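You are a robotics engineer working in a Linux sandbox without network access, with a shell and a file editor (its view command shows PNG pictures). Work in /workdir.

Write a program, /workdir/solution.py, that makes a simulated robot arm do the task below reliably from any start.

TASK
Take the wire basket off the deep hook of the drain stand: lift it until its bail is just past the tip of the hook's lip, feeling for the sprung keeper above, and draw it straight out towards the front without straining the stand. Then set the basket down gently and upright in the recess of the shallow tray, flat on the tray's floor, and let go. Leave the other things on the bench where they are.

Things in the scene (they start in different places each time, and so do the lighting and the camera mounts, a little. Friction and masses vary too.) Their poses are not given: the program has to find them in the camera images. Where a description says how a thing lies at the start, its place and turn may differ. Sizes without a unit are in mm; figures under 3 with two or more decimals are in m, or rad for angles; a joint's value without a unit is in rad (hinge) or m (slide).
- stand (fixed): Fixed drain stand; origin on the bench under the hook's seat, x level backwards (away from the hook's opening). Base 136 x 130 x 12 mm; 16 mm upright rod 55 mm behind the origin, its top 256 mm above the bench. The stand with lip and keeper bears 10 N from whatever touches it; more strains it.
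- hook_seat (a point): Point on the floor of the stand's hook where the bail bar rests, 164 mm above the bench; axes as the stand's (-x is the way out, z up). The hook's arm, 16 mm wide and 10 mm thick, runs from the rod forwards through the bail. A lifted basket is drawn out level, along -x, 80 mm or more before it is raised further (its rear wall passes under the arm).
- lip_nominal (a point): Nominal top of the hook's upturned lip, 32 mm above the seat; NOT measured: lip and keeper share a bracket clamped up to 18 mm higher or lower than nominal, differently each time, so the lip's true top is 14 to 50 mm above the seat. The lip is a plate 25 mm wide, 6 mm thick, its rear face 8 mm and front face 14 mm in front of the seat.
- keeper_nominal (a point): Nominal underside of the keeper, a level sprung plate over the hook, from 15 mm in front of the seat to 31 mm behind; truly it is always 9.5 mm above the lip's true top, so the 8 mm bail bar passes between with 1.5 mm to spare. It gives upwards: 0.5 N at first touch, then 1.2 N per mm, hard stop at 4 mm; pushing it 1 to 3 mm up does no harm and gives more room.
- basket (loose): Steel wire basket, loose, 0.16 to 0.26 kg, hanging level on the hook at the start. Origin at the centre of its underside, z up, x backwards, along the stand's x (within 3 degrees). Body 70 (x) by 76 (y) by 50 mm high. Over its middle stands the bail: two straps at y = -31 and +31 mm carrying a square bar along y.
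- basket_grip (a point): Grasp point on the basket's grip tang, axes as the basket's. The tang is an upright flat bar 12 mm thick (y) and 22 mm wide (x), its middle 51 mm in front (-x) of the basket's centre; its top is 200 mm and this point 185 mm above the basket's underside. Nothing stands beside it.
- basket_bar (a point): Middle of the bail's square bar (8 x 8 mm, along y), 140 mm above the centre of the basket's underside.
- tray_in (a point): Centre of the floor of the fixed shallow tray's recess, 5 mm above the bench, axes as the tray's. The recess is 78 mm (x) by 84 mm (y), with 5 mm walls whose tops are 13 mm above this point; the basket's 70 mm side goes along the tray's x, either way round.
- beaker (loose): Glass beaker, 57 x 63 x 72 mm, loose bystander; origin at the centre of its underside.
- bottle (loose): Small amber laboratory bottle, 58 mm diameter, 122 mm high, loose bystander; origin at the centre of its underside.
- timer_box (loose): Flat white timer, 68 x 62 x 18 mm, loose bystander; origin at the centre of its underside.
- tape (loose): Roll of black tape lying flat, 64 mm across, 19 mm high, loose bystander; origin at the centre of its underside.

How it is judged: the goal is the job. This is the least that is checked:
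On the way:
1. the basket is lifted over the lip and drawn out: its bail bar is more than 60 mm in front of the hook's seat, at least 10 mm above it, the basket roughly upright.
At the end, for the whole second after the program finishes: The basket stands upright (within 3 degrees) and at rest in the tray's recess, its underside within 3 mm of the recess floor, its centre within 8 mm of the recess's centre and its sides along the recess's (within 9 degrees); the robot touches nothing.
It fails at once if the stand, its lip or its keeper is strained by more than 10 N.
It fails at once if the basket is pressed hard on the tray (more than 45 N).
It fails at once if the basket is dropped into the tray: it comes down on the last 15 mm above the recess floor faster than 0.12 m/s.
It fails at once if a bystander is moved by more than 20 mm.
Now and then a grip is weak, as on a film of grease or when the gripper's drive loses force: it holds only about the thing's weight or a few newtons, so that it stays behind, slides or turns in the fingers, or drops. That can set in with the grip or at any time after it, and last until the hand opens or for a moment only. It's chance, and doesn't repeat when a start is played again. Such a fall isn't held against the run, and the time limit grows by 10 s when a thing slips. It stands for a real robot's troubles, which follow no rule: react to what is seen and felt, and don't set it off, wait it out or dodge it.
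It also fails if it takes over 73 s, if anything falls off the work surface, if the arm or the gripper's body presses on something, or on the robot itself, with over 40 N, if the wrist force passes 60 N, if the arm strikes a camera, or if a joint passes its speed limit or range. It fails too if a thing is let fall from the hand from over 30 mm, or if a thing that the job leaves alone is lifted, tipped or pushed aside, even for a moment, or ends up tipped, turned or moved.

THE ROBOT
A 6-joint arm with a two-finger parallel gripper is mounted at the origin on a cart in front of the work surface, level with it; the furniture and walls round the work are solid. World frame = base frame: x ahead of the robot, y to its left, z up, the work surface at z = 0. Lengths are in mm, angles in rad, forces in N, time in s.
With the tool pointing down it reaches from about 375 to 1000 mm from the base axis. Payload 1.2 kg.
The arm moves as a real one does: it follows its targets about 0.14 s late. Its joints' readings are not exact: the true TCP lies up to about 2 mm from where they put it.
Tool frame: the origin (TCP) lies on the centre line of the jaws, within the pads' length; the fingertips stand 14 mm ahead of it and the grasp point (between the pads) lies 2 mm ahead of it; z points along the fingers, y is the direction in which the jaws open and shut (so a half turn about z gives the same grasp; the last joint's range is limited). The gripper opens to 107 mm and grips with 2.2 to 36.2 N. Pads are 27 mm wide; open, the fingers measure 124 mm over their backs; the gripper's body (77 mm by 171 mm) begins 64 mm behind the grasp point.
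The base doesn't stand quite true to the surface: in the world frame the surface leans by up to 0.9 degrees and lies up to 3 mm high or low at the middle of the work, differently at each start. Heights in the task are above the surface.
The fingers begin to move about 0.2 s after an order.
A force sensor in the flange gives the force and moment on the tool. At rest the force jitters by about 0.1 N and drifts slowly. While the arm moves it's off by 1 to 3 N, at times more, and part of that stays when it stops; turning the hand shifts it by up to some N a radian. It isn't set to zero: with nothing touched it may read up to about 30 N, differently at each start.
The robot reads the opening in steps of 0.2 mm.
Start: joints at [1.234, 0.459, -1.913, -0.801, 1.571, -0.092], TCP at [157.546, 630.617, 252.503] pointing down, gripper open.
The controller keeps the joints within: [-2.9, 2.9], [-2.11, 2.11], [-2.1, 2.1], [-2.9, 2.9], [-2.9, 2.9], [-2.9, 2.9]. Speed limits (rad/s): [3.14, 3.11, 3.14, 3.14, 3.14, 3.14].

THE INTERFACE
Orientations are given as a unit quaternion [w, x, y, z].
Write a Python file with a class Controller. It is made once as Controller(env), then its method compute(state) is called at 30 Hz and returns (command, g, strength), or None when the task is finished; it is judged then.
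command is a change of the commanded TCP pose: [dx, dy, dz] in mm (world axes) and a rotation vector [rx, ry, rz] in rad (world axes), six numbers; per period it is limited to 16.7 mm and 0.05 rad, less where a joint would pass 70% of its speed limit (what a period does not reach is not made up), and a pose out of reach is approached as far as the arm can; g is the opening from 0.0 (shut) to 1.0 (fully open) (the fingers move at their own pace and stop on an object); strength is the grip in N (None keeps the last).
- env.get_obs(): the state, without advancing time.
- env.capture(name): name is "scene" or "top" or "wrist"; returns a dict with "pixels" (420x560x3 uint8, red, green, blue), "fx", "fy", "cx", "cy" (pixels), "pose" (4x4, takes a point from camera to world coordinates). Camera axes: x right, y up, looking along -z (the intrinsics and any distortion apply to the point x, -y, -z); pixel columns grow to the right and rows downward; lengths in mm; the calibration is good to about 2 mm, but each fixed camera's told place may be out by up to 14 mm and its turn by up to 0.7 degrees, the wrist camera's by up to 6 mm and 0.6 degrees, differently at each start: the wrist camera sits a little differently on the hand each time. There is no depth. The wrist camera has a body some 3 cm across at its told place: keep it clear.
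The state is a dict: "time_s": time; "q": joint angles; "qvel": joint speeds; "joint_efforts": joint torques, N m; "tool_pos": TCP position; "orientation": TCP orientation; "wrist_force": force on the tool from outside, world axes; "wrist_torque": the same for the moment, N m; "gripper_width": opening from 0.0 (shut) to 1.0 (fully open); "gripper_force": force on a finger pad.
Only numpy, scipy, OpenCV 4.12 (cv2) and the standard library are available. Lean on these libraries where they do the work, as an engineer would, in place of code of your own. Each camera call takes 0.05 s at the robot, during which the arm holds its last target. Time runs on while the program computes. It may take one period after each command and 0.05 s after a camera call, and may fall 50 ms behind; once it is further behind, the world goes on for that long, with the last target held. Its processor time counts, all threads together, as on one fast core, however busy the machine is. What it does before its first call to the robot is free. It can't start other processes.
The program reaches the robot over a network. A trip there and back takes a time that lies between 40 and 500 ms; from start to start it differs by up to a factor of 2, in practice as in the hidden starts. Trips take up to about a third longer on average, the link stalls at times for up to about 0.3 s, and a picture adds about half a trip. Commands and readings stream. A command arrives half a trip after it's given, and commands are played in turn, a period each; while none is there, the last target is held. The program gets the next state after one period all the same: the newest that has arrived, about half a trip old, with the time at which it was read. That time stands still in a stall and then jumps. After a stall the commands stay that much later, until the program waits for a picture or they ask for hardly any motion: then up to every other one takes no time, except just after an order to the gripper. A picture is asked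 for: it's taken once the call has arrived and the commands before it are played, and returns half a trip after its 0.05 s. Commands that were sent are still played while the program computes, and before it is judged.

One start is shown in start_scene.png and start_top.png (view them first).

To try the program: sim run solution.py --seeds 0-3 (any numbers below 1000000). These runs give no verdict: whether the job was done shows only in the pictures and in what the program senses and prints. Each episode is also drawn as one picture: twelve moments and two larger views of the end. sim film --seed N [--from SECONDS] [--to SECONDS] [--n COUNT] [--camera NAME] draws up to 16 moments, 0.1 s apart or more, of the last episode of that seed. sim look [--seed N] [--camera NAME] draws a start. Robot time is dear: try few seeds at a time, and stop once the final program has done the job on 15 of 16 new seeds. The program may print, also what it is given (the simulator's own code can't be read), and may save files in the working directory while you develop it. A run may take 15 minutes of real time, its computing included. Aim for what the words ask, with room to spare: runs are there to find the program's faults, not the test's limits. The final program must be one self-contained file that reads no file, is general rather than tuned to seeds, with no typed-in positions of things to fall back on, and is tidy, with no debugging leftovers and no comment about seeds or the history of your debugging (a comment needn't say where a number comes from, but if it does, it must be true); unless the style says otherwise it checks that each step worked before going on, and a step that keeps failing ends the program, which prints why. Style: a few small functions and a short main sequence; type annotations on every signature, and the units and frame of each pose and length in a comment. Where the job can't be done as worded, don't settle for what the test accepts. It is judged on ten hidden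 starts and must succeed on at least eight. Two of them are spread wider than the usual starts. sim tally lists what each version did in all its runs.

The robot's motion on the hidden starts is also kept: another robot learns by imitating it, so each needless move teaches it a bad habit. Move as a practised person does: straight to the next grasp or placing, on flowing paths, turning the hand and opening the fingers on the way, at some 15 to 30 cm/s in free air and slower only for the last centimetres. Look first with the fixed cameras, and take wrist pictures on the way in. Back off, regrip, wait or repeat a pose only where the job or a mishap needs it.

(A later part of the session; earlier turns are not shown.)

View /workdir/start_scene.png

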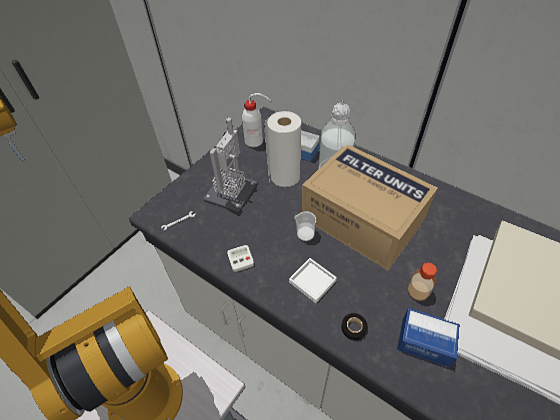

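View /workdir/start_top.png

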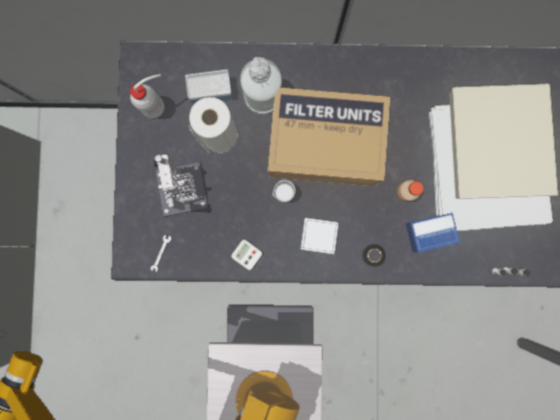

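```bash
cd /workdir; cat > solution.py <<'E'
"""Takes the wire basket off the drain stand's hook and sets it into the tray's recess.

The top camera finds stand and tray roughly; box models fitted to the edges in wrist pictures place them
exactly; the keeper and the tray's floor are found by touch.

Lengths are in mm, angles in rad, forces in N. A Pose is a 4x4 transform; "world" is the robot's base
frame, and the stand, basket, tray and tool frames are those of the task.
"""
from __future__ import annotations

import itertools
from dataclasses import dataclass
from typing import Any, Callable, Generator, Optional, Sequence

import cv2
import numpy as np
from numpy.linalg import inv
from scipy.spatial.transform import Rotation

Array = np.ndarray
Pose = np.ndarray
Layout = Callable[[Array], list]  # fit parameters -> [(shape, its pose in the camera frame), ...]
Command = tuple[Array, float, float]
Steps = Generator[Command, None, Any]

cv2.setNumThreads(1)

# The things
SEAT = 164.0  # mm, the hook's seat above the bench
BAR = 140.0  # mm, middle of the bail bar above the basket's underside
HANG = SEAT + 4 - BAR  # mm, the hanging basket's underside above the bench
TRAY_FLOOR = 5.0  # mm above the bench
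LIGHTEST = 1.55  # N, least weight of the basket
GRIP = np.array([-50.0, 0.0, 177.0])  # mm, basket frame: where the TCP holds the tang

# The robot
PERIOD = 1 / 30  # s
SHOULDER, UPPER_ARM, FOREARM, SIDE_STEP, WRIST_LINK, TOOL = 263.6, 518.4, 379.15, 59.96, 153.8, 203.8  # mm, links
FLANGE = Rotation.from_matrix([[0, 0, 1], [0, -1, 0], [1, 0, 0]])  # tool axes in the last joint's frame
JOINT_LIMITS = np.array([2.9, 2.11, 2.1, 2.9, 2.9, 2.9])  # rad
TANG, CLEAR_GAP, FULL_GAP = 12.0, 42.0, 107.0  # mm between the pads: on the tang, clear of it, fully open
FIRM, YIELDING = 36.0, 9.0  # N of grip: to carry, and to let the tang turn rather than strain anything

# The way of working
FAST, ACCEL, TURN_RATE = 260.0, 600.0, 1.35  # mm/s, mm/s^2, rad/s in free air
DRAW, DRAW_SPEED = 85.0, 130.0  # mm and mm/s that the basket is drawn out level
HOVER = 85.0  # mm, the carried basket's underside above the tray's floor; clears the beaker
LOOK = (-55, 25, 85)  # mm, basket axes: from the grasp to where the hand stops to look
SEEN, SURE = 0.48, 0.62  # share of a shape's edges that a picture must show
TRIES = 4


class Failure(Exception):
    """A step that cannot be made to work."""


# ---------------------------------------------------------------- poses

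def pose(xyz: Sequence[float] = (0, 0, 0), rotvec: Sequence[float] = (0, 0, 0)) -> Pose:
    """Transform from a translation (mm) and a rotation vector (rad)."""
    out = np.eye(4)
    out[:3, :3] = cv2.Rodrigues(np.array(rotvec, float))[0]
    out[:3, 3] = xyz
    return out


def nudge(x: Array) -> Pose:
    """Transform from the first six numbers of `x`: a translation (mm) and a rotation vector (rad)."""
    return pose(x[:3], x[3:6])


def apply(frame: Pose, points: Sequence) -> Array:
    """Points (mm) given in `frame`, expressed in its parent frame."""
    return np.asarray(points, float) @ frame[:3, :3].T + frame[:3, 3]


def turn_between(start: Pose, end: Pose) -> Array:
    """Rotation vector (rad, parent axes) that takes `start` to `end`."""
    return Rotation.from_matrix(end[:3, :3] @ start[:3, :3].T).as_rotvec()


def yaw_of(frame: Pose) -> float:
    """Heading (rad) of a world pose, read from its y axis."""
    return float(np.arctan2(-frame[0, 1], frame[1, 1]))


def span(half: float, step: float) -> Array:
    """Offsets from -half to +half."""
    return np.arange(-half, half + step / 2, step)


# ---------------------------------------------------------------- shapes

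class Shape:
    """Boxes (x0, x1, y0, y1, z0, z1 in mm, body frame) with points sampled along their edges."""

    def __init__(self, solid: Sequence[tuple] = (), outlined: Sequence[tuple] = (), plain: Sequence[tuple] = (),
                 studs: Sequence[tuple] = (), spacing: float = 4.0) -> None:
        """`solid` boxes show edges and hide things, `outlined` ones only show an outline, `plain` ones only
        hide; `studs` are level discs (x, y, z, radius)."""
        self.boxes = np.array([*solid, *plain], float).reshape(-1, 3, 2)
        rows, axes = [], np.eye(3)  # per point: place, tangent, normals of the two faces that meet, outline flag
        for box, a, i, j in itertools.product([*solid, *outlined], range(3), (0, 1), (0, 1)):
            limits, b, c = np.reshape(box, (3, 2)), (a + 1) % 3, (a + 2) % 3
            length = np.ptp(limits[a])
            count = int(max(length / spacing, 10 if length > 10 else 0))
            for along in np.linspace(*limits[a], 2 * count + 1)[1::2]:
                point = np.roll([along, limits[b, i], limits[c, j]], a)
                rows.append([*point, *axes[a], *(2 * i - 1) * axes[b], *(2 * j - 1) * axes[c], box in outlined])
        for (x, y, z, radius), angle in itertools.product(studs, np.arange(12) * np.pi / 6):
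            cos, sin = np.cos(angle), np.sin(angle)
            rows.append([x + radius * cos, y + radius * sin, z, -sin, cos, 0, *axes[2], *-axes[2], False])
        table = np.array(rows, float).reshape(-1, 13)
        self.points, self.tangents = table[:, :3], table[:, 3:6]
        self.normals, self.outline_only = table[:, 6:12].reshape(-1, 2, 3), table[:, 12] > 0

    def hides(self, eye: Array, points: Array) -> Array:
        """Which points lie behind one of the boxes, seen from `eye` (all mm, body frame)."""
        rays = (points - eye)[:, None, :, None] + 1e-9
        hits = (self.boxes + [0.2, -0.2] - eye[:, None]) / rays
        enter = np.minimum(hits[..., 0], hits[..., 1]).max(axis=2)
        leave = np.maximum(hits[..., 0], hits[..., 1]).min(axis=2)
        return ((enter < leave) & (enter < 1) & (leave > 0)).any(axis=1)


SCREWS = [(x, y) for x in (-50.5, 55) for y in (-52, 52)]  # mm, stand frame
# Stand frame: base, rod, the hook's arm and the base's screws.
STAND = Shape(solid=[(-64, 72, -65, 65, 0, 11)], plain=[(48, 62, -7, 7, 12, 256), (-6, 55, -8, 8, 154, 164)],
              studs=[(x, y, 14, 5) for x, y in SCREWS], spacing=8)
# Stand axes, origin over the seat and level with the lip's top: lip, keeper, cover, clamp knob, clamp block.
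BRACKET = Shape(solid=[(-14, -8, -12.5, 12.5, -64, 0), (-15, 31, -14.5, 14.5, 9.5, 11.5),
                       (-11, 70, -12.5, 12.5, 21, 25), (49, 61, 14, 25.5, 1, 13)],
                plain=[(40, 70, -12.5, 12.5, -64, 21)], spacing=3)
# Basket frame: tang, bail bar, two straps, front rim, wire body.
BASKET = Shape(solid=[(-61.5, -40.5, -5.7, 5.7, 43, 200), (-3.7, 4, -32.7, 32.7, 136.5, 144),
                      (-3, 3, -32.7, -29.3, 50, 136), (-3, 3, 29.3, 32.7, 50, 136), (-35, -32.3, -38, 38, 47.8, 50)],
               outlined=[(-35, 35, -38, 38, 0, 50)])
# Frame of the recess floor.
TRAY = Shape(outlined=[(-44, 44, -47, 47, -5, 13)], spacing=3)
# Tool frame, gripper fully open.
PADS = Shape(outlined=[(-12, 12, 53.5, 56.3, -32.2, 12.8), (-12, 12, -56.3, -53.5, -32.2, 12.8)], spacing=2)


def fingers(gap: float) -> Shape:
    """What the fingers hide (tool frame) when they stand `gap` mm apart."""
    return Shape(plain=[(-15, 15, gap / 2, gap / 2 + 12, -64, 15), (-15, 15, -gap / 2 - 12, -gap / 2, -64, 15)])


# ---------------------------------------------------------------- fitting shapes to pictures

class Photo:
    """A picture with its told calibration and its gradients."""

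    def __init__(self, shot: dict, pads: bool = False) -> None:
        """With `pads`, the gradients are those of the finger pads' blue instead of brightness."""
        self.pose = np.array(shot["pose"], float)  # camera in the world, as told
        self.focal, self.centre = np.array([shot["fx"], -shot["fy"]]), np.array([shot["cx"], shot["cy"]])  # pixels
        red, green, blue = cv2.split(cv2.GaussianBlur(shot["pixels"].astype(np.float32), (0, 0), 0.7) + 12)
        self.grey = np.clip(green * blue / red ** 2, 1.25, 1.9) if pads else (red + green + blue) / 3
        local = 8 * cv2.blur(self.grey, (9, 9))
        self.dx = cv2.Sobel(self.grey, cv2.CV_32F, 1, 0) / local
        self.dy = cv2.Sobel(self.grey, cv2.CV_32F, 0, 1) / local
        power = self.dx ** 2 + self.dy ** 2 + 0.03 ** 2
        # Edge direction with its angle doubled, so that clutter averages to nothing.
        self.direction = cv2.merge([(self.dx ** 2 - self.dy ** 2) / power, 2 * self.dx * self.dy / power])

    def project(self, points: Array) -> Array:
        """Pixels (column, row) of points given in the camera frame (mm)."""
        return points[:, :2] / -points[:, 2:] * self.focal + self.centre

    def on_bench(self, pixel: Array) -> Array:
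        """World point (mm) that a pixel shows on the plane z = 0."""
        ray = self.pose[:3, :3] @ [*(pixel - self.centre) / self.focal, -1]
        return self.pose[:3, 3] - ray * self.pose[2, 3] / ray[2]


def sample(image: Array, pixels: Array) -> Array:
    """Image values at a 2-D array of (column, row) positions; zero outside."""
    return cv2.remap(image, pixels.astype(np.float32), None, cv2.INTER_LINEAR)


class Edges:
    """The edge points of a layout, or of `only` some of its shapes, that a photo should show for parameters x."""

    def __init__(self, photo: Photo, layout: Layout, x: Array, only: Optional[Sequence[Shape]] = None) -> None:
        self.photo, self.layout = photo, layout
        self.points, weights, normals = [], [], []  # per shape; points in mm, body frame; normals in the image
        parts = layout(x)
        for shape, frame in parts:
            facing = np.einsum("nkj,nj->nk", shape.normals, inv(frame)[:3, 3] - shape.points) > 0
            outline = facing[:, 0] != facing[:, 1]
            in_camera = apply(frame, shape.points)
            pixels = photo.project(in_camera)
            keep = (outline | (facing[:, 0] & ~shape.outline_only)) & (only is None or shape in only)
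            keep &= (in_camera[:, 2] < -20) & ((pixels > 3) & (pixels + 4 < photo.grey.shape[::-1])).all(axis=1)
            for other, other_frame in parts:
                back = inv(other_frame)
                keep[keep] = ~other.hides(back[:3, 3], apply(back, in_camera[keep]))
            along = photo.project(apply(frame, (shape.points + shape.tangents)[keep])) - pixels[keep]
            normals.append(along[:, ::-1] * [1, -1] / (np.linalg.norm(along, axis=1, keepdims=True) + 1e-9))
            weights.append(np.where(outline[keep], 1.0, 0.5))
            self.points.append(shape.points[keep])
        self.normals, self.weights = np.vstack(normals), np.concatenate(weights)
        self.usable = len(self.weights) > 30

    def pixels(self, x: Array) -> Array:
        """Where the points fall in the photo."""
        frames = [frame for _, frame in self.layout(x)]
        return self.photo.project(np.vstack([apply(frame, points) for frame, points in zip(frames, self.points)]))

    def match(self, x: Array, reach: float) -> tuple[Array, Array]:
        """For each point the best image edge across it within `reach` pixels, and whether there is one."""
        steps, start = span(reach + 0.5, 0.5), self.pixels(x)
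        line = start[:, None] + steps[:, None] * self.normals[:, None]
        dx, dy = sample(self.photo.dx, line), sample(self.photo.dy, line)
        across = np.abs(dx * self.normals[:, :1] + dy * self.normals[:, 1:])
        before, here, after = across[:, :-2], across[:, 1:-1], across[:, 2:]
        peak = (here >= before) & (here > after) & (here > 0.012) & (here > 0.85 * np.hypot(dx, dy)[:, 1:-1])
        merit = peak * np.minimum(here, 0.06) / (1 + (2 * steps[1:-1] / reach) ** 2)
        best = np.arange(len(start)), merit.argmax(axis=1)
        shift = 0.25 * (after - before)[best] / np.maximum((2 * here - before - after)[best], 1e-6)
        offset = steps[1:-1][best[1]] + np.clip(shift, -0.25, 0.25)
        return start + offset[:, None] * self.normals, peak[best]


def search(edges: Edges, x: Array, grid: dict[int, Array], blur: float) -> Array:
    """Try all combinations of the offsets in `grid` (by parameter index); return the best parameters."""
    if not edges.usable:
        return x
    some = slice(None, None, 1 + len(edges.weights) // 300)
    start = edges.pixels(x)[some]
    trials = start[None].astype(np.float32)
    for index, offsets in grid.items():
        slope = (edges.pixels(x + np.eye(len(x))[index] * 1e-3)[some] - start) / 1e-3
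        trials = (trials[:, None] + (offsets[:, None, None] * slope).astype(np.float32)).reshape(-1, *start.shape)
    nx, ny = edges.normals[some].T
    wanted = (np.c_[nx ** 2 - ny ** 2, 2 * nx * ny] * edges.weights[some, None]).astype(np.float32)
    found = sample(cv2.GaussianBlur(edges.photo.direction, (0, 0), blur), trials)
    scores = found.reshape(len(trials), -1) @ wanted.ravel()
    best = np.unravel_index(scores.argmax(), [len(offsets) for offsets in grid.values()])
    out = x.copy()
    out[list(grid)] += [offsets[i] for offsets, i in zip(grid.values(), best)]
    return out


def refine(views: Sequence[Edges], x: Array, spread: Array, reaches: Sequence[float] = (4, 2.5, 1.5)) -> Array:
    """Robust least squares of model edges onto image edges; `spread` is each parameter's prior about zero."""
    views = [view for view in views if view.usable]

    def errors(p: Array, matches: list) -> Array:  # pixels
        return np.concatenate([[], *(((view.pixels(p) - target) * view.normals).sum(axis=1) * found * view.weights
                                     for view, (target, found) in zip(views, matches))])

    for reach in reaches:
        matches = [view.match(x, reach) for view in views]
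        error = errors(x, matches)
        slopes = np.array([errors(x + change, matches) - error for change in np.diag(spread * 1e-3)]).T * 1e3
        step = np.zeros(len(x))  # in units of `spread`
        for _ in range(5):
            weight = 0.6 / np.sqrt(1 + ((error + slopes @ step) * 3 / reach) ** 2)
            step = np.linalg.lstsq(np.vstack([slopes * weight[:, None], np.eye(len(x))]),
                                   -np.r_[error * weight, x / spread], rcond=None)[0]
        x = x + step * spread
    return x


def support(photo: Photo, layout: Layout, x: Array, shape: Shape) -> float:
    """Share of a shape's visible edge points that lie on edges in the photo."""
    edges = Edges(photo, layout, x, [shape])
    return float(np.average(edges.match(x, 1.0)[1], weights=edges.weights)) if edges.usable else 0.0


# ---------------------------------------------------------------- first look, from above

# How things look from above: level patches (x0, x1, y0, y1, z in mm, body frame; brightness), lowest first.
STAND_LOOK = [(-64, 72, -65, 65, 12, 0.25), *[(x - 6, x + 6, y - 6, y + 6, 14, 1) for x, y in SCREWS],
              (-35, 35, -38, 38, 35, 0.55), (-35, 35, -38, 38, 78, 0.75), (-29, 29, -32, 32, 78, 0.5),
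              (-4, 4, -33, 33, 172, 0.9), (-14, 70, -12, 12, 180, 0.6), (48, 62, 14, 28, 205, -0.3),
              (-15, 70, -13, 13, 220, 1.1), (-62, -40, -6, 6, 228, 0.9)]
TRAY_LOOK = [(-45.5, 45.5, -45.5, 45.5, 15, 1)]


def sharpen(image: Array) -> Array:
    """Stress the detail, so that a plain bright blob does not pass for anything bright."""
    return image - 0.85 * cv2.blur(image, (13, 13), borderType=cv2.BORDER_CONSTANT)


def match_look(top: Photo, image: Array, look: Sequence[tuple], near: Sequence[float], yaws: Array,
               reach: int) -> tuple[float, ...]:
    """Best (match, x, y, yaw) of a look within `reach` pixels of the bench point `near` (world mm, rad)."""
    corners = [(x, y, z) for x0, x1, y0, y1, z, _ in look for x, y in ((x0, y0), (x1, y0), (x1, y1), (x0, y1))]
    centre, hits = top.project(apply(inv(top.pose), [(*near, 0)]))[0], []
    for yaw in yaws:
        pixels = top.project(apply(inv(top.pose) @ pose((*near, 0), (0, 0, yaw)), corners))
        low, high = pixels.min(axis=0).astype(int) - 4, pixels.max(axis=0).astype(int) + 6
        drawing = np.zeros((high - low)[::-1] * 3, np.float32)
        for quad, patch in zip(((pixels - low) * 3 + 1.5).reshape(-1, 4, 2), look):
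            cv2.fillConvexPoly(drawing, quad.astype(np.int32), patch[5])
        template = sharpen(cv2.GaussianBlur(drawing, (0, 0), 3)[1::3, 1::3])
        window = cv2.getRectSubPix(image, tuple(map(int, high - low + 2 * reach)), tuple((low + high - 1) / 2))
        _, score, _, where = cv2.minMaxLoc(cv2.matchTemplate(window, template, cv2.TM_CCOEFF_NORMED))
        hits.append((score, *top.on_bench(centre + where - reach)[:2], yaw))
    return max(hits)


def find_look(top: Photo, image: Array, look: Sequence[tuple], least: float, name: str) -> Pose:
    """Pose (world, on z = 0) of a thing anywhere in front of the robot, headed within 0.8 rad of world x."""
    tiles = itertools.product(range(400, 801, 200), range(-500, 501, 200))  # world mm
    rough = sorted(match_look(top, image, look, tile, span(0.6, 0.2), 38) for tile in tiles)
    score, x, y, yaw = max(match_look(top, image, look, hit[1:3], span(0.8, 0.1), 6) for hit in rough[-5:])
    if score < least:
        raise Failure(f"the {name} is not to be seen from above (match {score:.2f})")
    return pose((x, y, 0), (0, 0, yaw))


def survey(top: Photo) -> tuple[Pose, Pose]:
    """Rough poses (world) of the stand and of the tray's recess, x axes away from the robot."""
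    unshadowed = np.log(np.maximum(top.grey, 0.8 * np.percentile(top.grey[::4, ::4], 30)))
    image = sharpen(cv2.morphologyEx(unshadowed, cv2.MORPH_TOPHAT, np.ones((61, 61), np.uint8)))
    stand = find_look(top, image, STAND_LOOK, 0.43, "stand")
    square = find_look(top, image, TRAY_LOOK, 0.68, "tray") @ pose((0, 0, TRAY_FLOOR))

    def layout(x: Array) -> list:  # x, y, yaw, stretch along x and along y
        stretch = np.diag([1 + x[3], 1 + x[4], 1, 1])
        return [(TRAY, inv(top.pose) @ square @ pose((x[0], x[1], 0), (0, 0, x[2])) @ stretch)]

    x = refine([Edges(top, layout, np.zeros(5))], np.zeros(5), np.array([10, 10, 0.2, 0.1, 0.1]), (3, 3, 2))
    tray = square @ pose((x[0], x[1], 0), (0, 0, x[2]))
    if 88 * (1 + x[3]) > 94 * (1 + x[4]):  # the tray's x is its short side
        tray = tray @ pose(rotvec=(0, 0, np.copysign(np.pi / 2, np.arctan2(tray[1, 3], tray[0, 3]) - yaw_of(tray))))
    return stand, tray


# ---------------------------------------------------------------- close looks, from the wrist

@dataclass
class Hook:
    """The stand with the basket on it."""
    stand: Pose  # world
    basket: Pose  # world
    lip: Optional[float]  # mm, top of the lip above the seat; None if it could not be made out


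class WristCamera:
    """The wrist camera; its true place on the hand is worked out from the finger pads and the things it sees.

    Each fit's first six parameters are the true camera's offset (mm, rad) in the told camera's frame."""

    SPREAD = np.array([3, 3, 3, 0.005, 0.005, 0.005])

    def __init__(self, env: Any, hand: Pose) -> None:
        """`hand` is the TCP pose (world) of the arm at rest, gripper open."""
        self.env = env
        photo = Photo(env.capture("wrist"), pads=True)
        self.mount = inv(hand) @ photo.pose  # camera in the tool frame, as told
        self.pads = Edges(photo, lambda x: [(PADS, inv(self.mount @ nudge(x)))], np.zeros(6))
        x = search(self.pads, np.zeros(6), {0: span(8, 1), 1: span(8, 1), 2: span(8, 2)}, 2)
        self.error = refine([self.pads], x, self.SPREAD, (6, 4, 3))

    def shoot(self, gap: float) -> tuple[Photo, Pose, Callable[[Array, list], list]]:
        """A new photo, the TCP pose (world) it was taken at, and a function that puts world things in its view."""
        photo = Photo(self.env.capture("wrist"))
        hand = photo.pose @ inv(self.mount)
        own = [(fingers(gap), hand)]

        def in_view(x: Array, things: list) -> list:
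            view = inv(photo.pose @ nudge(x))
            return [(shape, view @ frame) for shape, frame in things + own]

        return photo, hand, in_view

    def see_hook(self, guess: Pose) -> Optional[Hook]:
        """Stand, basket and lip, from a guess of the stand's pose (world); None if no basket hangs there."""
        photo, _, in_view = self.shoot(FULL_GAP)

        def unpack(x: Array) -> Hook:  # camera (6), stand (6), bail bar on the seat (x, y, pitch, yaw), lip
            stand = guess @ nudge(x[6:])
            bar = stand @ pose((x[12], x[13], HANG + BAR), (0, x[14], x[15]))
            return Hook(stand, bar @ pose((0, 0, -BAR)), 32 + x[16])

        def layout(x: Array) -> list:
            hook = unpack(x)
            bracket = hook.stand @ pose((0, 0, SEAT + hook.lip))
            return in_view(x, [(STAND, hook.stand), (BASKET, hook.basket), (BRACKET, bracket)])

        x, both = np.r_[self.error, np.zeros(11)], [STAND, BASKET]
        spread = np.r_[self.SPREAD, 30, 30, 4, 0.008, 0.008, 0.2, 2, 8, 0.01, 0.03, 20]
        for shapes, grid, blur in ((both, {6: span(33, 3), 7: span(33, 3), 8: span(5, 5), 11: span(0.1, 0.05)}, 2.5),
                                   (both, {6: span(6, 1.5), 7: span(6, 1.5), 8: span(3, 3), 11: span(0.05, 0.025)}, 1.3),
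                                   ([STAND], {6: span(4, 1), 7: span(12, 1), 11: span(0.06, 0.015)}, 1.2),
                                   ([BASKET], {12: span(6, 1), 13: span(16, 1), 15: span(0.08, 0.02)}, 1.2)):
            x = search(Edges(photo, layout, x, shapes), x, grid, blur)
        x = refine([self.pads, Edges(photo, layout, x, both)], x, spread, (4, 2.5))
        x = search(Edges(photo, layout, x, both), x, {6: span(3, 0.5), 8: span(4, 1), 12: span(2, 1)}, 0.8)
        x = search(Edges(photo, layout, x, [BRACKET]), x, {16: span(20, 0.5)}, 0.9)
        x = refine([self.pads, Edges(photo, layout, x)], x, spread, (2.5, 1.5))
        if support(photo, layout, x, BASKET) < SEEN:
            return None
        self.error, hook = x[:6], unpack(x)
        return hook if support(photo, layout, x, BRACKET) > SEEN else Hook(hook.stand, hook.basket, None)

    def see_load(self, grasp: Pose, tray: Pose) -> tuple[Optional[Pose], Optional[Pose]]:
        """The held basket (tool frame) and the tray (world), each None if not seen.

        `grasp` is the TCP pose in the basket's frame as it was gripped, `tray` a guess (world)."""
        photo, hand, in_view = self.shoot(TANG)

        def unpack(x: Array) -> tuple[Pose, Pose]:  # camera (6), basket's slip about the grip (6), tray (6)
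            return inv(grasp) @ pose(GRIP, x[9:12]) @ pose(x[6:9] - GRIP), tray @ nudge(x[12:])

        def layout(x: Array) -> list:
            held, recess = unpack(x)
            return in_view(x, [(BASKET, hand @ held), (TRAY, recess)])

        spread, fits = np.r_[self.SPREAD, 4, 0.5, 10, 0.004, 0.2, 0.01, 20, 20, 2, 0.006, 0.006, 0.1], []
        for pitch in 0.0, 0.15, 0.3, 0.45:  # a weak grip lets the basket swing in under the fingers
            x = np.r_[self.error, 0, 0, 0, 0, pitch, np.zeros(7)]
            grid = {6: span(9, 3), 8: span(18, 3) - 12, 10: span(0.08, 0.01)}
            x = search(Edges(photo, layout, x, [BASKET]), x, grid, 1.5)
            x = refine([self.pads, Edges(photo, layout, x, [BASKET])], x, spread)
            fits.append((support(photo, layout, x, BASKET), x))
            if fits[-1][0] > SURE:
                break
        x = max(fits, key=lambda fit: fit[0])[1]
        grid = {12: span(24, 1.5), 13: span(24, 1.5), 17: span(0.04, 0.04)}
        x = search(Edges(photo, layout, x, [TRAY]), x, grid, 1.5)
        x = refine([self.pads, Edges(photo, layout, x)], x, spread)
        held, recess = unpack(x)
        return (held if support(photo, layout, x, BASKET) > SEEN else None,
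                recess if support(photo, layout, x, TRAY) > SEEN else None)

    def see_standing(self, guesses: Sequence[Pose], doubt: float, gap: float) -> Optional[Pose]:
        """Pose (world) of the loose basket, within `doubt` mm of one of the guesses (world); None if not seen."""
        photo, _, in_view = self.shoot(gap)
        spread, best = np.r_[self.SPREAD, 40, 40, 6, 0.08, 0.08, 0.2], (SEEN, None)
        for guess in guesses:
            def layout(x: Array) -> list:
                return in_view(x, [(BASKET, guess @ nudge(x[6:]))])

            x = np.r_[self.error, np.zeros(6)]
            x = search(Edges(photo, layout, x), x, {6: span(doubt, 3), 7: span(doubt, 3), 11: span(0.1, 0.1)}, 2.5)
            x = refine([self.pads, Edges(photo, layout, x)], x, spread, (6, 3))
            if len(guesses) > 1 and support(photo, layout, x, BASKET) < 0.6 * SEEN:
                continue
            x = search(Edges(photo, layout, x), x, {6: span(5, 0.5), 8: span(6, 1), 10: span(0.04, 0.01)}, 0.8)
            x = refine([self.pads, Edges(photo, layout, x)], x, spread, (3, 2, 1.5))
            best = max(best, (support(photo, layout, x, BASKET), guess @ nudge(x[6:])), key=lambda fit: fit[0])
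            if best[0] > SURE:
                break
        return best[1]


# ---------------------------------------------------------------- the arm

def joints_for(hand: Pose) -> Array:
    """Joint angles (rad) for a TCP pose (world) with the wrist turned over, that is joint 5 negative."""
    wrist = hand[:3, 3] - TOOL * hand[:3, 2]
    reach = np.hypot(*wrist[:2])
    q1 = np.arctan2(wrist[1], wrist[0]) - np.arcsin(SIDE_STEP / reach)
    in_plane = Rotation.from_euler("z", -q1) * Rotation.from_matrix(hand[:3, :3]) * FLANGE.inv()
    pitch, swing, roll = in_plane.as_euler("YZX")
    pitch = (pitch + np.pi) % (2 * np.pi)
    out = np.sqrt(reach ** 2 - SIDE_STEP ** 2) - WRIST_LINK * np.sin(pitch)
    up = wrist[2] - WRIST_LINK * np.cos(pitch) - SHOULDER
    elbow = np.arccos(np.clip((out ** 2 + up ** 2 - UPPER_ARM ** 2 - FOREARM ** 2) / (2 * UPPER_ARM * FOREARM), -1, 1))
    q2 = np.arctan2(out, up) - np.arctan2(FOREARM * np.sin(elbow), UPPER_ARM + FOREARM * np.cos(elbow))
    return np.array([q1, q2, -elbow, pitch - q2 - elbow, -swing - np.pi / 2, roll % (2 * np.pi) - np.pi])


def joint_room(hand: Pose) -> float:
    """How far (rad) a TCP pose (world) keeps from the joint limits, a stretched elbow and a straight wrist."""
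    q = joints_for(hand)
    return float(min(*(JOINT_LIMITS - np.abs(q)), -q[2] - 0.2, -q[4] - 0.3))


def bezier(controls: Sequence[Array], s: float) -> Array:
    """Point at s (0 to 1) on the curve that the control points span."""
    points = np.array(controls, float)
    while len(points) > 1:
        points = points[:-1] * (1 - s) + points[1:] * s
    return points[0]


class Arm:
    """Streams commands, one per period, and keeps the readings."""

    def __init__(self, state: dict) -> None:
        self.state, self.history = state, [state]
        self.target = self.hand()  # commanded TCP pose, world
        self.gap, self.strength = FULL_GAP, FIRM  # commanded: mm, N

    def read(self, state: dict) -> None:
        if state["time_s"] > self.state["time_s"]:
            self.state = state
            self.history.append(state)

    def hand(self) -> Pose:
        """TCP pose (world) as last read."""
        turn = Rotation.from_quat(self.state["orientation"], scalar_first=True)
        return pose(self.state["tool_pos"], turn.as_rotvec())

    def width(self) -> float:
        """Gap between the pads (mm) as last read."""
        return self.state["gripper_width"] * FULL_GAP

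    def mean(self, key: str, count: int) -> Array:
        """Mean of the last readings."""
        return np.mean([state[key] for state in self.history[-count:]], axis=0)

    def moment(self, count: int) -> float:
        """Wrist moment (N m) about the jaws' axis, far quieter than the force while the arm moves."""
        return float(self.mean("wrist_torque", count) @ self.hand()[:3, 1])

    def order(self, goal: Pose) -> Command:
        """The command that takes the commanded TCP pose to `goal` (world)."""
        change = np.r_[goal[:3, 3] - self.target[:3, 3], turn_between(self.target, goal)]
        self.target = goal
        return change, self.gap / FULL_GAP, self.strength

    def wait(self, done: Callable[[], bool], seconds: float) -> Steps:
        """Hold still until `done`; False if that takes longer than `seconds`."""
        for _ in range(round(seconds / PERIOD)):
            yield self.order(self.target)
            if done():
                return True
        return False

    def settle(self) -> Steps:
        """Let the arm come to rest, and take its pose as the commanded one."""
        since = self.state["time_s"]
        yield from self.wait(lambda: self.state["time_s"] > since and np.abs(self.state["qvel"]).max() < 0.015, 2)
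        self.target = self.hand()

    def follow(self, path: Callable[[float], Pose], speed: float, first: float = 0, last: float = 0,
               stop: Callable[[], bool] = lambda: False) -> Steps:
        """Run through the TCP poses (world) path(0..1) at `speed`, entering at `first` and leaving at `last` (mm/s).

        True if `stop` ended it."""
        knots = np.linspace(0, 1, 25)
        poses = np.array([path(s) for s in knots])
        turns = Rotation.from_matrix(poses[1:, :3, :3] @ poses[:-1, :3, :3].transpose(0, 2, 1)).magnitude()
        lengths = np.maximum(np.linalg.norm(np.diff(poses[:, :3, 3], axis=0), axis=1), turns * speed / TURN_RATE)
        marks, done, now = np.r_[0, np.cumsum(lengths)], 0.0, first
        while done < marks[-1]:
            if stop():
                return True
            now = min(speed, now + ACCEL * PERIOD, np.sqrt(last ** 2 + 1.6 * ACCEL * (marks[-1] - done)))
            done += now * PERIOD
            yield self.order(path(np.interp(done, marks, knots)))
        return False

    def glide(self, goal: Pose, speed: float, via: Sequence[Array] = (), **options: Any) -> Steps:
        """Move to a TCP pose (world) on a curve bent towards the `via` points (world mm), turning on the way."""
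        start = self.target
        turn = turn_between(start, goal)

        def path(s: float) -> Pose:
            out = pose(rotvec=turn * s * s * (3 - 2 * s)) @ start
            out[:3, 3] = bezier([start[:3, 3], *via, goal[:3, 3]], s)
            return out

        return self.follow(path, speed, **options)

    def creep(self, goal: Pose, speed: float, lead: float, stop: Callable[[], bool]) -> Steps:
        """Feel straight towards a TCP pose (world), the command at most `lead` mm ahead of the last reading.

        True if `stop` ended it."""
        way = goal[:3, 3] - self.target[:3, 3]
        left = np.linalg.norm(way)
        way = way / max(left, 1e-9)
        for _ in range(round((4 * left / speed + 2) / PERIOD)):
            ahead = (self.target[:3, 3] - self.state["tool_pos"]) @ way
            if stop():
                return True
            if left <= 0 and ahead < lead / 2:
                break
            step = float(np.clip(lead - ahead, 0, min(speed * PERIOD, left)))
            left -= step
            yield self.order(pose(way * step) @ self.target)
        return False

    def turn_over(self, goal: Pose) -> Steps:
        """Swing to a TCP pose (world) while joint 5 passes through zero.

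        As the arm starts, its elbow limit keeps a downward tool some 590 mm from the base axis at the
        tang's height; with the wrist turned over it reaches both the stand and the tray."""
        start = self.target[:3, 3]
        bearing = (start + goal[:3, 3])[:2]
        middle = np.r_[650 * bearing / np.linalg.norm(bearing), 420]  # world mm; keeps the elbow off its limit
        first, last = (np.array([q[1] - q[2] + q[3], q[4], q[5]]) for q in (self.state["q"], joints_for(goal)))
        change = last - first

        def path(s: float) -> Pose:
            point, (pitch, q5, q6) = bezier([start, middle, goal[:3, 3]], s), first + change * s
            pitch -= 0.6 * q5 * np.exp(-(q5 / 0.55) ** 2) * change[0] / change[1]  # slow where joints 4 and 6 align
            q1 = np.arctan2(point[1], point[0]) - np.arcsin((SIDE_STEP - TOOL * np.cos(q5)) / np.hypot(*point[:2]))
            turn = Rotation.from_euler("z", q1) * Rotation.from_euler("YZX", [pitch, q5 - np.pi / 2, q6]) * FLANGE
            return pose(point, turn.as_rotvec())

        yield from self.follow(path, FAST)
        if self.state["q"][4] > 0:
            raise Failure("the wrist did not turn over")


# ---------------------------------------------------------------- the job

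def choose_grasp(baskets: Sequence[Pose]) -> Pose:
    """TCP pose in the basket's frame with which the arm takes the basket through all these poses (world).

    The camera is in front, and the fingers lean towards the basket by as near 0.35 rad as the joints allow."""
    grasps = [pose(GRIP, (0, np.pi - lean, 0)) for lean in (0.35, 0.28, 0.42, 0.2, 0.5, 0.12, 0.6, 0.05, 0.0)]
    rooms = [min(0.08, *(joint_room(basket @ grasp) for basket in baskets)) for grasp in grasps]
    if max(rooms) < -0.05:
        raise Failure("the basket or the tray is out of reach")
    return grasps[int(np.argmax(rooms))]


class Job:
    """The steps of the task, as generators of commands."""

    def __init__(self, env: Any) -> None:
        self.arm = Arm(env.get_obs())
        self.camera = WristCamera(env, self.arm.hand())
        self.stand, self.tray = survey(Photo(env.capture("top")))  # world; bettered by each close look
        self.close_look = False  # whether the stand has been seen from the wrist yet
        self.grasp = self.hook_grasp()  # TCP pose in the basket's frame
        self.empty = 0.0  # N m, the wrist moment with nothing held
        self.weight = LIGHTEST  # N, as felt while lifting

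    def hook_grasp(self) -> Pose:
        """The grasp (basket frame) for the whole way from the hook to the tray."""
        hanging = self.stand @ pose((0, 0, HANG))
        return choose_grasp([hanging @ pose(LOOK), hanging @ pose((20, 0, 0)), hanging @ pose((-DRAW - 20, 0, 30)),
                             self.tray @ pose((-10, 0, 0)), self.tray @ pose((0, 0, HOVER))])

    def viewpoint(self, basket: Pose) -> Pose:
        """TCP pose (world) from which to look at a basket (world) on the way in."""
        return basket @ pose(LOOK) @ self.grasp

    def load(self, count: int = 2) -> float:
        """Downward force (N) at the basket's centre line, from the last readings of the wrist moment."""
        lever = (-GRIP[0] + 170 * self.grasp[0, 2]) / 1000  # m, level distance from the sensor
        return (self.arm.moment(count) - self.empty) / lever

    def holding(self) -> bool:
        return abs(self.arm.width() - TANG) < 4

    def grip(self, basket: Pose) -> Steps:
        """Come in along the fingers and shut them on the tang of the basket (world); True if they hold it."""
        arm, goal = self.arm, basket @ self.grasp
        yield from arm.settle()
        self.empty, arm.gap = arm.moment(2), CLEAR_GAP
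        yield from arm.glide(goal, 170, [apply(goal, (0, 0, -55))])
        arm.gap, arm.strength = 0.0, FIRM
        yield from arm.wait(lambda: arm.width() < TANG + 1 and arm.state["gripper_force"] > 1, 1.5)
        return self.holding()

    def let_go(self, away: Pose, gap: float = FULL_GAP) -> Steps:
        """Open the fingers to `gap` mm and leave along them to a TCP pose (world)."""
        arm = self.arm
        arm.gap = gap
        if not (yield from arm.wait(lambda: arm.width() > TANG + 12, 3)):
            raise Failure("the gripper does not open")
        yield from arm.glide(away, 170, [apply(arm.target, (0, 0, -50))])

    def shifted(self, start: Pose, x: float, z: float) -> Pose:
        """A TCP pose (world) moved by x and z (mm) along the stand's axes."""
        return pose(self.stand[:3, :3] @ [x, 0, z]) @ start

    def lift_to_keeper(self, start: Pose, lip: Optional[float], beyond: float) -> Steps:
        """Lift from the TCP pose `start` (world) until the keeper is felt, at most `beyond` mm past the `lip`.

        Returns the lift (mm) that pushes the keeper about 1.5 mm up, or None."""
        arm, loads = self.arm, []
        lowest, highest = (14.0, 50.0) if lip is None else (lip, lip)

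        def height() -> float:
            return float((arm.state["tool_pos"] - start[:3, 3]) @ self.stand[:3, 2])

        def slipped() -> bool:
            if height() > 4:
                loads.append(self.load(1))
            return len(loads) > 3 and self.load(4) < 0.6 * LIGHTEST

        def touched() -> bool:
            return len(loads) > 2 and height() > lowest - 6 and self.load() > np.median(loads) + 0.7

        if (yield from arm.glide(self.shifted(start, 2, lowest - 4), 70, last=5, stop=slipped)):
            return None
        yield from arm.creep(self.shifted(start, 2, highest + beyond), 4.5, 2.4, lambda: slipped() or touched())
        if not touched():
            return None
        self.weight = float(np.median(loads))
        return height() + 1.5

    def draw_out(self, start: Pose, lift: float) -> Steps:
        """Draw the bar out along the keeper, `lift` mm above the TCP pose `start` (world); False if it sinks or snags."""
        arm, way = self.arm, self.stand[:3, 0]
        pull = arm.mean("wrist_force", 6) @ way

        def trouble() -> bool:
            return self.load() < self.weight + 0.3 or arm.mean("wrist_force", 3) @ way > pull + 3.5

        yield arm.order(self.shifted(start, 2, lift))
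        if (yield from arm.glide(self.shifted(start, -7, lift), 14, last=14, stop=trouble)):
            return False
        yield from arm.glide(self.shifted(start, -DRAW, lift), DRAW_SPEED, first=14, last=DRAW_SPEED)
        return True

    def save_at_hook(self) -> Steps:
        """After a slip, see where the bar is: draw it out if it is over the lip (True), else seat it again."""
        arm = self.arm
        print("The basket slipped at the hook.")
        held = self.camera.see_load(self.grasp, self.tray)[0] if self.holding() else None
        if held is None:
            return False
        x, _, z = apply(inv(self.stand) @ arm.target @ held, (0, 0, BAR)) - [0, 0, HANG + BAR]  # mm from its seat
        if x < -8:
            yield from arm.glide(self.shifted(arm.target, -15, 0), 15, last=15)
            yield from arm.glide(self.shifted(arm.target, 15 - DRAW - x, 0), DRAW_SPEED, first=15, last=DRAW_SPEED)
            return True
        arm.strength = YIELDING
        yield from arm.glide(self.shifted(arm.target, max(-x, 0), -max(z - 1, 0)), 30)
        yield from arm.wait(lambda: np.linalg.norm(arm.state["tool_pos"] - arm.target[:3, 3]) < 2, 1)
        return False

    def look_at_hook(self) -> Steps:
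        """From the viewpoint, or failing that from its other side, the Hook or None."""
        hook = self.camera.see_hook(self.stand)
        if hook is None:
            yield from self.arm.settle()
            yield from self.arm.glide(self.viewpoint(self.stand @ pose((-15, -50, HANG))), 150)
            hook = self.camera.see_hook(self.stand)
        if hook is not None:
            if not self.close_look:  # the top camera is out by much the same at the tray
                self.tray = pose(hook.stand[:3, 3] - self.stand[:3, 3]) @ self.tray
            self.stand, self.close_look = hook.stand, True
        return hook

    def take_from_hook(self) -> Steps:
        """From the viewpoint, take the basket and draw it out, ending under way; False if it does not hang there."""
        for attempt in range(TRIES):
            hook = yield from self.look_at_hook()
            if hook is None:
                return False
            if (yield from self.grip(hook.basket)):
                start = self.arm.target
                lift = yield from self.lift_to_keeper(start, hook.lip, 7 + 4 * attempt)
                if (lift is not None and (yield from self.draw_out(start, lift))) or (yield from self.save_at_hook()):
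                    return True
            yield from self.let_go(self.viewpoint(hook.basket))
        raise Failure("the basket does not come off the hook")

    def carry(self, speed: float) -> Steps:
        """Bring the basket over the tray, going on from a level draw at `speed` mm/s; False if it is lost."""
        arm, goal = self.arm, self.tray @ pose((0, 0, HOVER)) @ self.grasp
        out = arm.target[:3, 3] - self.stand[:3, 0] * 0.2 * speed
        high = np.r_[out[:2], goal[2, 3] + 12]
        via = [out, high + 0.08 * (goal[:3, 3] - high), high + 0.5 * (goal[:3, 3] - high)]
        yield from arm.glide(goal, FAST, via, first=speed, stop=lambda: not self.holding())
        return self.holding()

    def lower(self, held: Pose) -> Steps:
        """Set the basket (`held`, tool frame) on the tray's floor; False if it shifts or meets something early."""
        arm = self.arm
        pitch = float(turn_between(self.tray @ inv(held), self.tray @ self.grasp) @ self.tray[:3, 1])
        swung = pitch if pitch > 0.08 else 0.0  # a swung basket is put down on its rear edge, then tipped flat

        def at(z: float, tip: float = swung) -> Pose:  # TCP (world) with that edge z mm above the floor
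            return self.tray @ pose((35 - 5 * tip, 0, z), (0, tip, 0)) @ pose((-35, 0, 0)) @ inv(held)

        yield from arm.settle()
        full, loads = self.load() + 10 * min(pitch - swung, 0), []  # N; levelling the basket shifts the moment

        def eased() -> bool:
            return self.load(4) < full - max(0.8, 0.45 * full) or not self.holding()

        def landed() -> bool:
            loads.append(self.load(1))
            return self.load() < np.median(loads) - 0.6 or eased()

        if ((yield from arm.glide(at(24), 70 if swung else 150, [at(50)[:3, 3]], last=35, stop=eased))
                or (yield from arm.glide(at(5), 35, first=35, last=6, stop=eased))):
            return False
        felt = yield from arm.creep(at(-14 if swung else -8), 5, 1.4, landed)
        z = float((arm.state["tool_pos"] - at(0)[:3, 3]) @ self.tray[:3, 2])
        if not felt or z > 7 or not self.holding():
            return False
        yield arm.order(at(z + 0.2))
        if swung:
            arm.strength = YIELDING
            yield from arm.follow(lambda s: at(z + 0.2, swung * (1 - s)), 50)
            yield from arm.settle()
        return True

    def set_down(self) -> Steps:
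        """From above the tray, put the basket into the recess; False if it is lost."""
        arm = self.arm
        for attempt in range(TRIES):
            held, tray = self.camera.see_load(self.grasp, self.tray)
            if held is not None and tray is not None:
                self.tray = tray
                if (yield from self.lower(held)):
                    return True
            if not self.holding():
                return False
            print("The basket did not go down as planned; looking again.")
            again = self.tray @ pose((0, 6 * (-1) ** attempt, HOVER)) @ self.grasp
            yield from arm.glide(again, 120, [arm.target[:3, 3] + [0, 0, 30]])
        raise Failure("the basket does not go into the recess")

    def seated(self, basket: Pose) -> bool:
        """Whether the basket (world) stands flat in the recess, its sides along the recess's."""
        inside = inv(self.tray) @ basket
        return bool(np.abs(inside[:3, 3]).max() < 7 and inside[2, 2] > np.cos(0.06) and abs(yaw_of(inside)) < 0.14)

    def find_basket(self) -> Steps:
        """Rise and look for the basket standing, maybe propped up, below the hand; its pose (world) or None."""
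        arm, below = self.arm, self.arm.hand() @ inv(self.grasp)
        spot = pose((*below[:2, 3], self.tray[2, 3]), (0, 0, yaw_of(below)))
        arm.gap = FULL_GAP
        yield from arm.glide(spot @ pose((-60, 0, 150)) @ self.grasp, FAST, [arm.target[:3, 3] + [0, 0, 60]])
        tilts = (0, 0), (0, -0.22), (0, 0.18), (0.2, 0), (-0.2, 0)
        guesses = [spot @ pose((x, y, 0), (0, 0, yaw)) @ pose((0, 0, 30 * np.hypot(*tilt)), (*tilt, 0))
                   for tilt in tilts for yaw in (0, 0.3, -0.3, 0.6, -0.6) for y in (0, 65, -65) for x in (0, -65)]
        return self.camera.see_standing(guesses, 36, FULL_GAP)

    def take_from_bench(self, basket: Pose) -> Steps:
        """Pick up the loose basket (world) and raise it clear of the things round it; False if that fails."""
        arm = self.arm
        self.grasp = choose_grasp([basket, basket @ pose(LOOK), self.tray, self.tray @ pose((0, 0, HOVER))])
        arm.gap = FULL_GAP
        yield from arm.glide(self.viewpoint(basket), FAST)
        seen = self.camera.see_standing([basket], 12, FULL_GAP)
        if seen is None or not (yield from self.grip(seen)):
            return False
        x, y, _ = (inv(self.stand) @ seen)[:3, 3]
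        if -DRAW < x < 0 and abs(y) < 70:  # under the hook: out first, then up
            yield from arm.glide(self.shifted(arm.target, -DRAW - x, 25), 60, [arm.target[:3, 3] + [0, 0, 25]])
        raised = pose((0, 0, max(GRIP[2] + HOVER - arm.target[2, 3], 0))) @ arm.target
        yield from arm.glide(raised, 120)
        return True

    def deliver(self, speed: float) -> Steps:
        """Carry the held basket to the tray and leave it there; where it is then seen to stand (world), or None."""
        if not ((yield from self.carry(speed)) and (yield from self.set_down())):
            print("The basket slipped out of the fingers.")
            return None
        yield from self.let_go(self.tray @ pose((-30, 0, 60)) @ self.grasp, CLEAR_GAP)
        return self.camera.see_standing([self.tray], 9, CLEAR_GAP)

    def fetch_again(self, basket: Optional[Pose]) -> Steps:
        """Deliver the basket anew from where it stands (world), else from the hook; returns as `deliver` does."""
        if basket is not None:
            return (yield from self.deliver(0)) if (yield from self.take_from_bench(basket)) else None
        self.grasp = self.hook_grasp()
        yield from self.arm.glide(self.viewpoint(self.stand @ pose((0, 0, HANG))), FAST)
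        if not (yield from self.take_from_hook()):
            raise Failure("the basket is neither on the hook nor to be seen upright on the bench")
        return (yield from self.deliver(DRAW_SPEED))

    def run(self) -> Steps:
        """The main sequence."""
        yield from self.arm.turn_over(self.viewpoint(self.stand @ pose((0, 0, HANG))))
        basket = (yield from self.deliver(DRAW_SPEED)) if (yield from self.take_from_hook()) else None
        for attempt in range(TRIES):
            if basket is None:
                basket = yield from self.find_basket()
            if basket is not None and self.seated(basket):
                return
            if attempt < TRIES - 1:
                basket = yield from self.fetch_again(basket)
        raise Failure("the basket does not stay in the recess")


class Controller:
    """Plays the job's commands; a step that keeps failing ends it with the reason."""

    def __init__(self, env: Any) -> None:
        self.env = env
        self.job: Optional[Job] = None
        self.steps: Optional[Steps] = None

    def compute(self, state: dict) -> Optional[Command]:
        try:
            if self.job is None:
                self.job = Job(self.env)
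                self.steps = self.job.run()
            self.job.arm.read(state)
            return next(self.steps)
        except StopIteration:
            print("Done: the basket stands in the tray.")
        except Failure as failure:
            print(f"Stopped: {failure}.")
        return None
E
rm part_*.py; echo "cat solution.py harness.py > test.py" > build.sh
python3 - <<'E'
s=open('harness.py').read()
s=s.replace("id(photo.shot['pixels'])","photo.pid").replace("class Rec:","_Ph=Photo\nclass Photo(_Ph):\n    def __init__(s,shot,pads=False): super().__init__(shot,pads); s.pid=id(shot['pixels'])\nclass Rec:")
s=s.replace("if a[2]>=best.get(a[:2],(0,0,-1))[2]:","if len(a[3])!=12 or a[2]>=best.get(a[:2],(0,0,-1))[2]:")
s=s.replace("if len(x)==12: x[9:]","if len(x)==12: x[9:]")
s=s.replace("    v=_support(photo,layout,x,shape); e=Edges(photo,layout,x)\n","    v=_support(photo,layout,x,shape); e=Edges(photo,layout,x)\n    if not e.usable: return v\n")
s=s.replace("            if len(s.marks)>20 or TEST:","            gf=[l[1]['gripper_force'] for l in s.log if l[0].split('/')[0] in ('lift_to_keeper','draw_out','carry','lower')]; print('  min grip force',min(gf[2:],default=0))\n            if len(s.marks)>20 or TEST:")
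open('harness.py','w').write(s)
s=open('replay.py').read()
s=s.replace("see_hook(st,107)","see_hook(st)").replace("grasp_with(lean)","pose(GRIP,(0,np.pi-lean,0))").replace("k=[i for i,s in enumerate(e.shapes) if s is shape][0]","k=[i for i,s in enumerate(layout(x)) if s[0] is shape][0]")
open('replay.py','w').write(s)
E
sh build.sh; python3 replay.py; sh slip.sh 18 lower/follow 0.45 99 2.2; sh slip.sh 19 draw_out/follow 0.0 99 2.2;  sh slip.sh 20 lower/follow 0.3 0.8 2.2 0.16
```

```text
90499909 [-1.3 -1.0 -0.2  0.9 -1.4  0.1  0.8  2.6  0.7 -0.8  2.5] [ 73.9  69.0  66.1  93.7  79.0] 0.23 0.16
91881006 [  0.6 -71.5   0.0  -9.4   2.4  -0.3  -4.0  -9.4  -8.8  -2.4   9.4] [ 74.6  76.4  73.9  60.5  49.6] 0.25 0.30
91899910 [-0.2 -7.1 -0.7 -3.9  0.3 -0.7 -1.9  2.4 -0.6 -0.1  1.4] [ 69.7  80.7  64.7  86.8  71.2] 0.24 0.16
92081511 [ 1.7  1.1 -1.0  0.1  0.4 -1.0 -0.1 -0.0  1.4  0.3 -0.4] [ 72.7  78.1  66.9  90.8  71.5] 0.22 0.16
92430298 [-0.8 -0.8 -0.4  1.2 -1.6 -0.3  1.0  0.1  1.4  1.0 -2.2] [ 66.5  71.9  72.1  88.4  76.4] 0.22 0.15
92450614 [ 0.8 -0.2 -0.8  1.1 -0.0 -0.9  1.2  2.5  0.2 -0.9  2.5] [ 81.0  72.7  78.1  89.2  73.4] 0.22 0.14
92606339 [ 0.9 -0.4 -0.5 -0.5  0.1 -0.7 -0.3  0.2 -0.4  0.3  0.3] [ 77.6  81.3  71.0  88.5  71.5] 0.23 0.15
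92886347 [ 0.5  0.9  0.1 -0.7  1.2 -0.6 -0.6 -0.7  0.6  1.0 -0.8] [ 75.9  75.6  74.1  93.8  71.9] 0.23 0.16
92969641 [ 1.1  0.4 -0.5 -0.8  1.2 -0.9 -0.5  0.8 -0.3 -0.2  2.0] [ 78.4  77.3  72.4  90.0  80.7] 0.23 0.16
93434501 [ 0.6 -0.8 -0.5 -0.6 -0.3 -0.4 -0.4  0.9  0.6 -0.8  2.6] [ 73.8  79.1  73.0  83.7  77.3] 0.21 0.14
93772194 [ 0.0  0.2 -0.3 -0.1  0.6 -0.8  0.0  0.3 -0.1  0.2 -0.4] [ 72.9  77.4  67.7  90.7  69.5] 0.22 0.16
94615974 [-1.4  1.7  0.0 -1.0  2.2 -0.6 -0.9 -0.3  0.9 -0.1  1.4] [ 67.8  55.2  71.4  90.8  73.7] 0.25 0.15
94762558 [-1.6 -0.4 -0.3  0.4 -0.3 -0.6  0.4 -0.7  0.3  0.9  1.4] [ 70.8  60.9  75.8  84.6  74.1] 0.24 0.15
touch-lip, bottom xyz, grip xyz, putz, final xyz
[ 0.5 -0.4 -0.4 -0.5  0.3 -0.6 -0.3  0.2  0.3 -0.1  1.4]
[ 0.9  1.0  0.3  0.8  1.0  0.4  0.8  1.1  0.8  1.0  1.6]
seed 18: ran (27.97 s, 0.36 s of it while the program computed)
  peaks (forces smoothed over 0.04 s; joint_speed as a share of its limit): {'wrist_N': 5.47, 'joint_speed': 0.52}
  printed:
    The basket slipped at the hook.
    The basket did not go down as planned; looking again.
    Done: the basket stands in the tray.
    91700265 lean 0.35 stand [588.5 259.1   3.1] tray [ 496.4 -200.6    5.7] maxq3 1.91 maxq4 2.46
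      pic (2, 'B') 0.74 [-2.2 -9.3  1.7  0.  -0.4 -2.5 -0.2  0.9 -0.3  0.4  0.5]
      pic (2, 'K') 0.69 
      pic (3, 'B') 0.73 [ 0.1 -0.3 -2.2  0.1  1.7  0.   0.   0.   0.   0.   0.   0. ]
      pic (3, 'T') 0.00 
      pic (4, 'B') 0.70 [ 0.7  0.5  1.4 -0.   0.1  0.1 -0.1 -0.1 -0.1  0.1 -0.5]
      pic (4, 'K') 0.70 
      pic (5, 'B') 0.68 [-0.6 -0.3 -3.5  0.1 -1.8 -0.1 -1.3 -2.7 -1.   0.  -0.   0.6]
      pic (5, 'T') 0.91 
      pic (6, 'B') 0.72 [-1.3 -0.2 -5.   0.1 13.5 -0.   0.2  0.4  0.1 -0.  -0.  -0.1]
      pic (6, 'T') 0.75 
      pic (7, 'B') 0.74 [-2.5  1.2  0.5 -0.  -0.8  0. ]
      min grip force 2.1970079094171524
    turn_over/follow@0.0 settle/wait@3.7 grip/follow@4.4 grip/wait@5.3 lift_to_keeper/follow@5.8 lift_to_keeper/creep@6.3 take_from_hook/draw_out@7.9 draw_out/follow@7.9 save_at_hook/follow@8.1 save_at_hook/wait@9.4 let_go/wait@9.6 let_go/follow@10.0 settle/wait@10.9 grip/follow@11.2 grip/wait@12.1 lift_to_keeper/follow@12.6 lift_to_keeper/creep@13.1 take_from_hook/draw_out@14.8 draw_out/follow@14.9 carry/follow@16.2 settle/wait@18.4 lower/follow@18.8 set_down/follow@19.4 settle/wait@20.1 lower/follow@20.4 lower/creep@22.0 set_down/lower@23.9 lower/follow@23.9 settle/wait@24.9 let_go/wait@25.3 let_go/follow@25.7 run@26.4
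seed 18 drawn, picture: /workdir/pics/film_29_18.png
1 run
seed 19: ran (22.34 s, 0.36 s of it while the program computed)
  peaks (forces smoothed over 0.04 s; joint_speed as a share of its limit): {'wrist_N': 5.54, 'joint_speed': 0.53}
  printed:
    The basket slipped at the hook.
    Done: the basket stands in the tray.
    89755896 lean 0.35 stand [557.4 313.5  -1. ] tray [ 516.8 -127.3    3.9] maxq3 1.91 maxq4 2.57
      pic (2, 'B') 0.75 [ -8.9 -15.1   0.2   0.4   0.    2.5  -0.3   1.8   0.1  -0.3  -2.7]
      pic (2, 'K') 0.72 
      pic (3, 'B') 0.64 [ 0.7 -0.3  0.3  0.   5.3 -0.1  0.   0.   0.   0.   0.   0. ]
      pic (3, 'T') 0.00 
      pic (4, 'B') 0.65 [ 0.9  0.5 -1.2 -0.1 -0.2 -0.3 -2.9  0.9  0.4 -0.5 -3.1]
      pic (4, 'K') 0.70 
      pic (5, 'B') 0.75 [ 2.8 -0.  -1.3 -0.   2.5 -0.1 -0.4 -3.  -1.3  0.   0.1 -0.5]
      pic (5, 'T') 0.90 
      pic (6, 'B') 0.72 [-2.2 -0.6 -0.   0.3 -0.4 -0.7]
      min grip force 35.9736031293869
    turn_over/follow@0.0 settle/wait@3.6 grip/follow@4.0 grip/wait@4.9 lift_to_keeper/follow@5.4 lift_to_keeper/creep@5.8 take_from_hook/draw_out@6.8 draw_out/follow@6.8 save_at_hook/follow@6.9 save_at_hook/wait@7.9 let_go/wait@8.0 let_go/follow@8.4 settle/wait@9.3 grip/follow@9.6 grip/wait@10.4 lift_to_keeper/follow@10.9 lift_to_keeper/creep@11.4 take_from_hook/draw_out@13.3 draw_out/follow@13.3 carry/follow@14.7 settle/wait@16.8 lower/follow@17.1 lower/creep@18.3 set_down/lower@19.8 let_go/wait@19.8 let_go/follow@20.2 run@20.8
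seed 19 drawn, picture: /workdir/pics/film_30_19.png
1 run
seed 20: ran (24.48 s, 0.36 s of it while the program computed)
  peaks (forces smoothed over 0.04 s; joint_speed as a share of its limit): {'wrist_N': 4.0, 'joint_speed': 0.5}
  printed:
    The basket did not go down as planned; looking again.
    The basket slipped out of the fingers.
    Done: the basket stands in the tray.
    100601094 lean 0.35 stand [592.5 254.6  -1.1] tray [ 482.4 -233.7    5.9] maxq3 1.91 maxq4 2.35
      pic (2, 'B') 0.71 [ 6.8 17.3 -1.1 -0.6 -0.6  1.5 -0.8 -4.9 -0.3  1.6  7.8]
      pic (2, 'K') 0.74 
      pic (3, 'B') 0.64 [ 1.2 -0.3 -1.3  0.   0.1 -0.2  1.7  0.9  1.1 -0.   0.   0.2]
      pic (3, 'T') 0.92 
      pic (4, 'B') 0.31 [ -5.4   0.3 -15.5  -0.1  19.9   0.   -0.4   0.4   1.3  -0.   -0.    0.2]
      pic (4, 'T') 0.86 
      pic (5, 'B') 0.64 [ 1.6 -0.1  3.7  0.4  3.6 -2.3]
      pic (6, 'B') 0.68 [-6.8 -1.4 -1.2 -0.7  3.1 -0.2]
      pic (7, 'B') 0.72 [ 4.3 -0.3  7.8 -0.   4.6 -0.1 -0.5  0.1  1.  -0.  -0.  -0. ]
      pic (7, 'T') 0.88 
      pic (8, 'B') 0.65 [ 2.  -0.8  1.  -0.5 -1.2  0.5]
      min grip force 2.197556644678116
    turn_over/follow@0.0 settle/wait@3.8 grip/follow@4.2 grip/wait@5.1 lift_to_keeper/follow@5.6 lift_to_keeper/creep@6.2 take_from_hook/draw_out@7.9 draw_out/follow@8.0 carry/follow@9.3 settle/wait@11.4 lower/follow@11.8 set_down/follow@12.3 find_basket/follow@13.0 take_from_bench/follow@14.0 settle/wait@14.9 grip/follow@15.2 grip/wait@16.1 take_from_bench/follow@16.7 carry/follow@17.4 settle/wait@17.8 lower/follow@18.3 lower/creep@19.8 set_down/lower@21.0 lower/follow@21.0 settle/wait@21.4 let_go/wait@21.8 let_go/follow@22.2 run@22.9
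seed 20 drawn, picture: /workdir/pics/film_31_20.png
1 run
```

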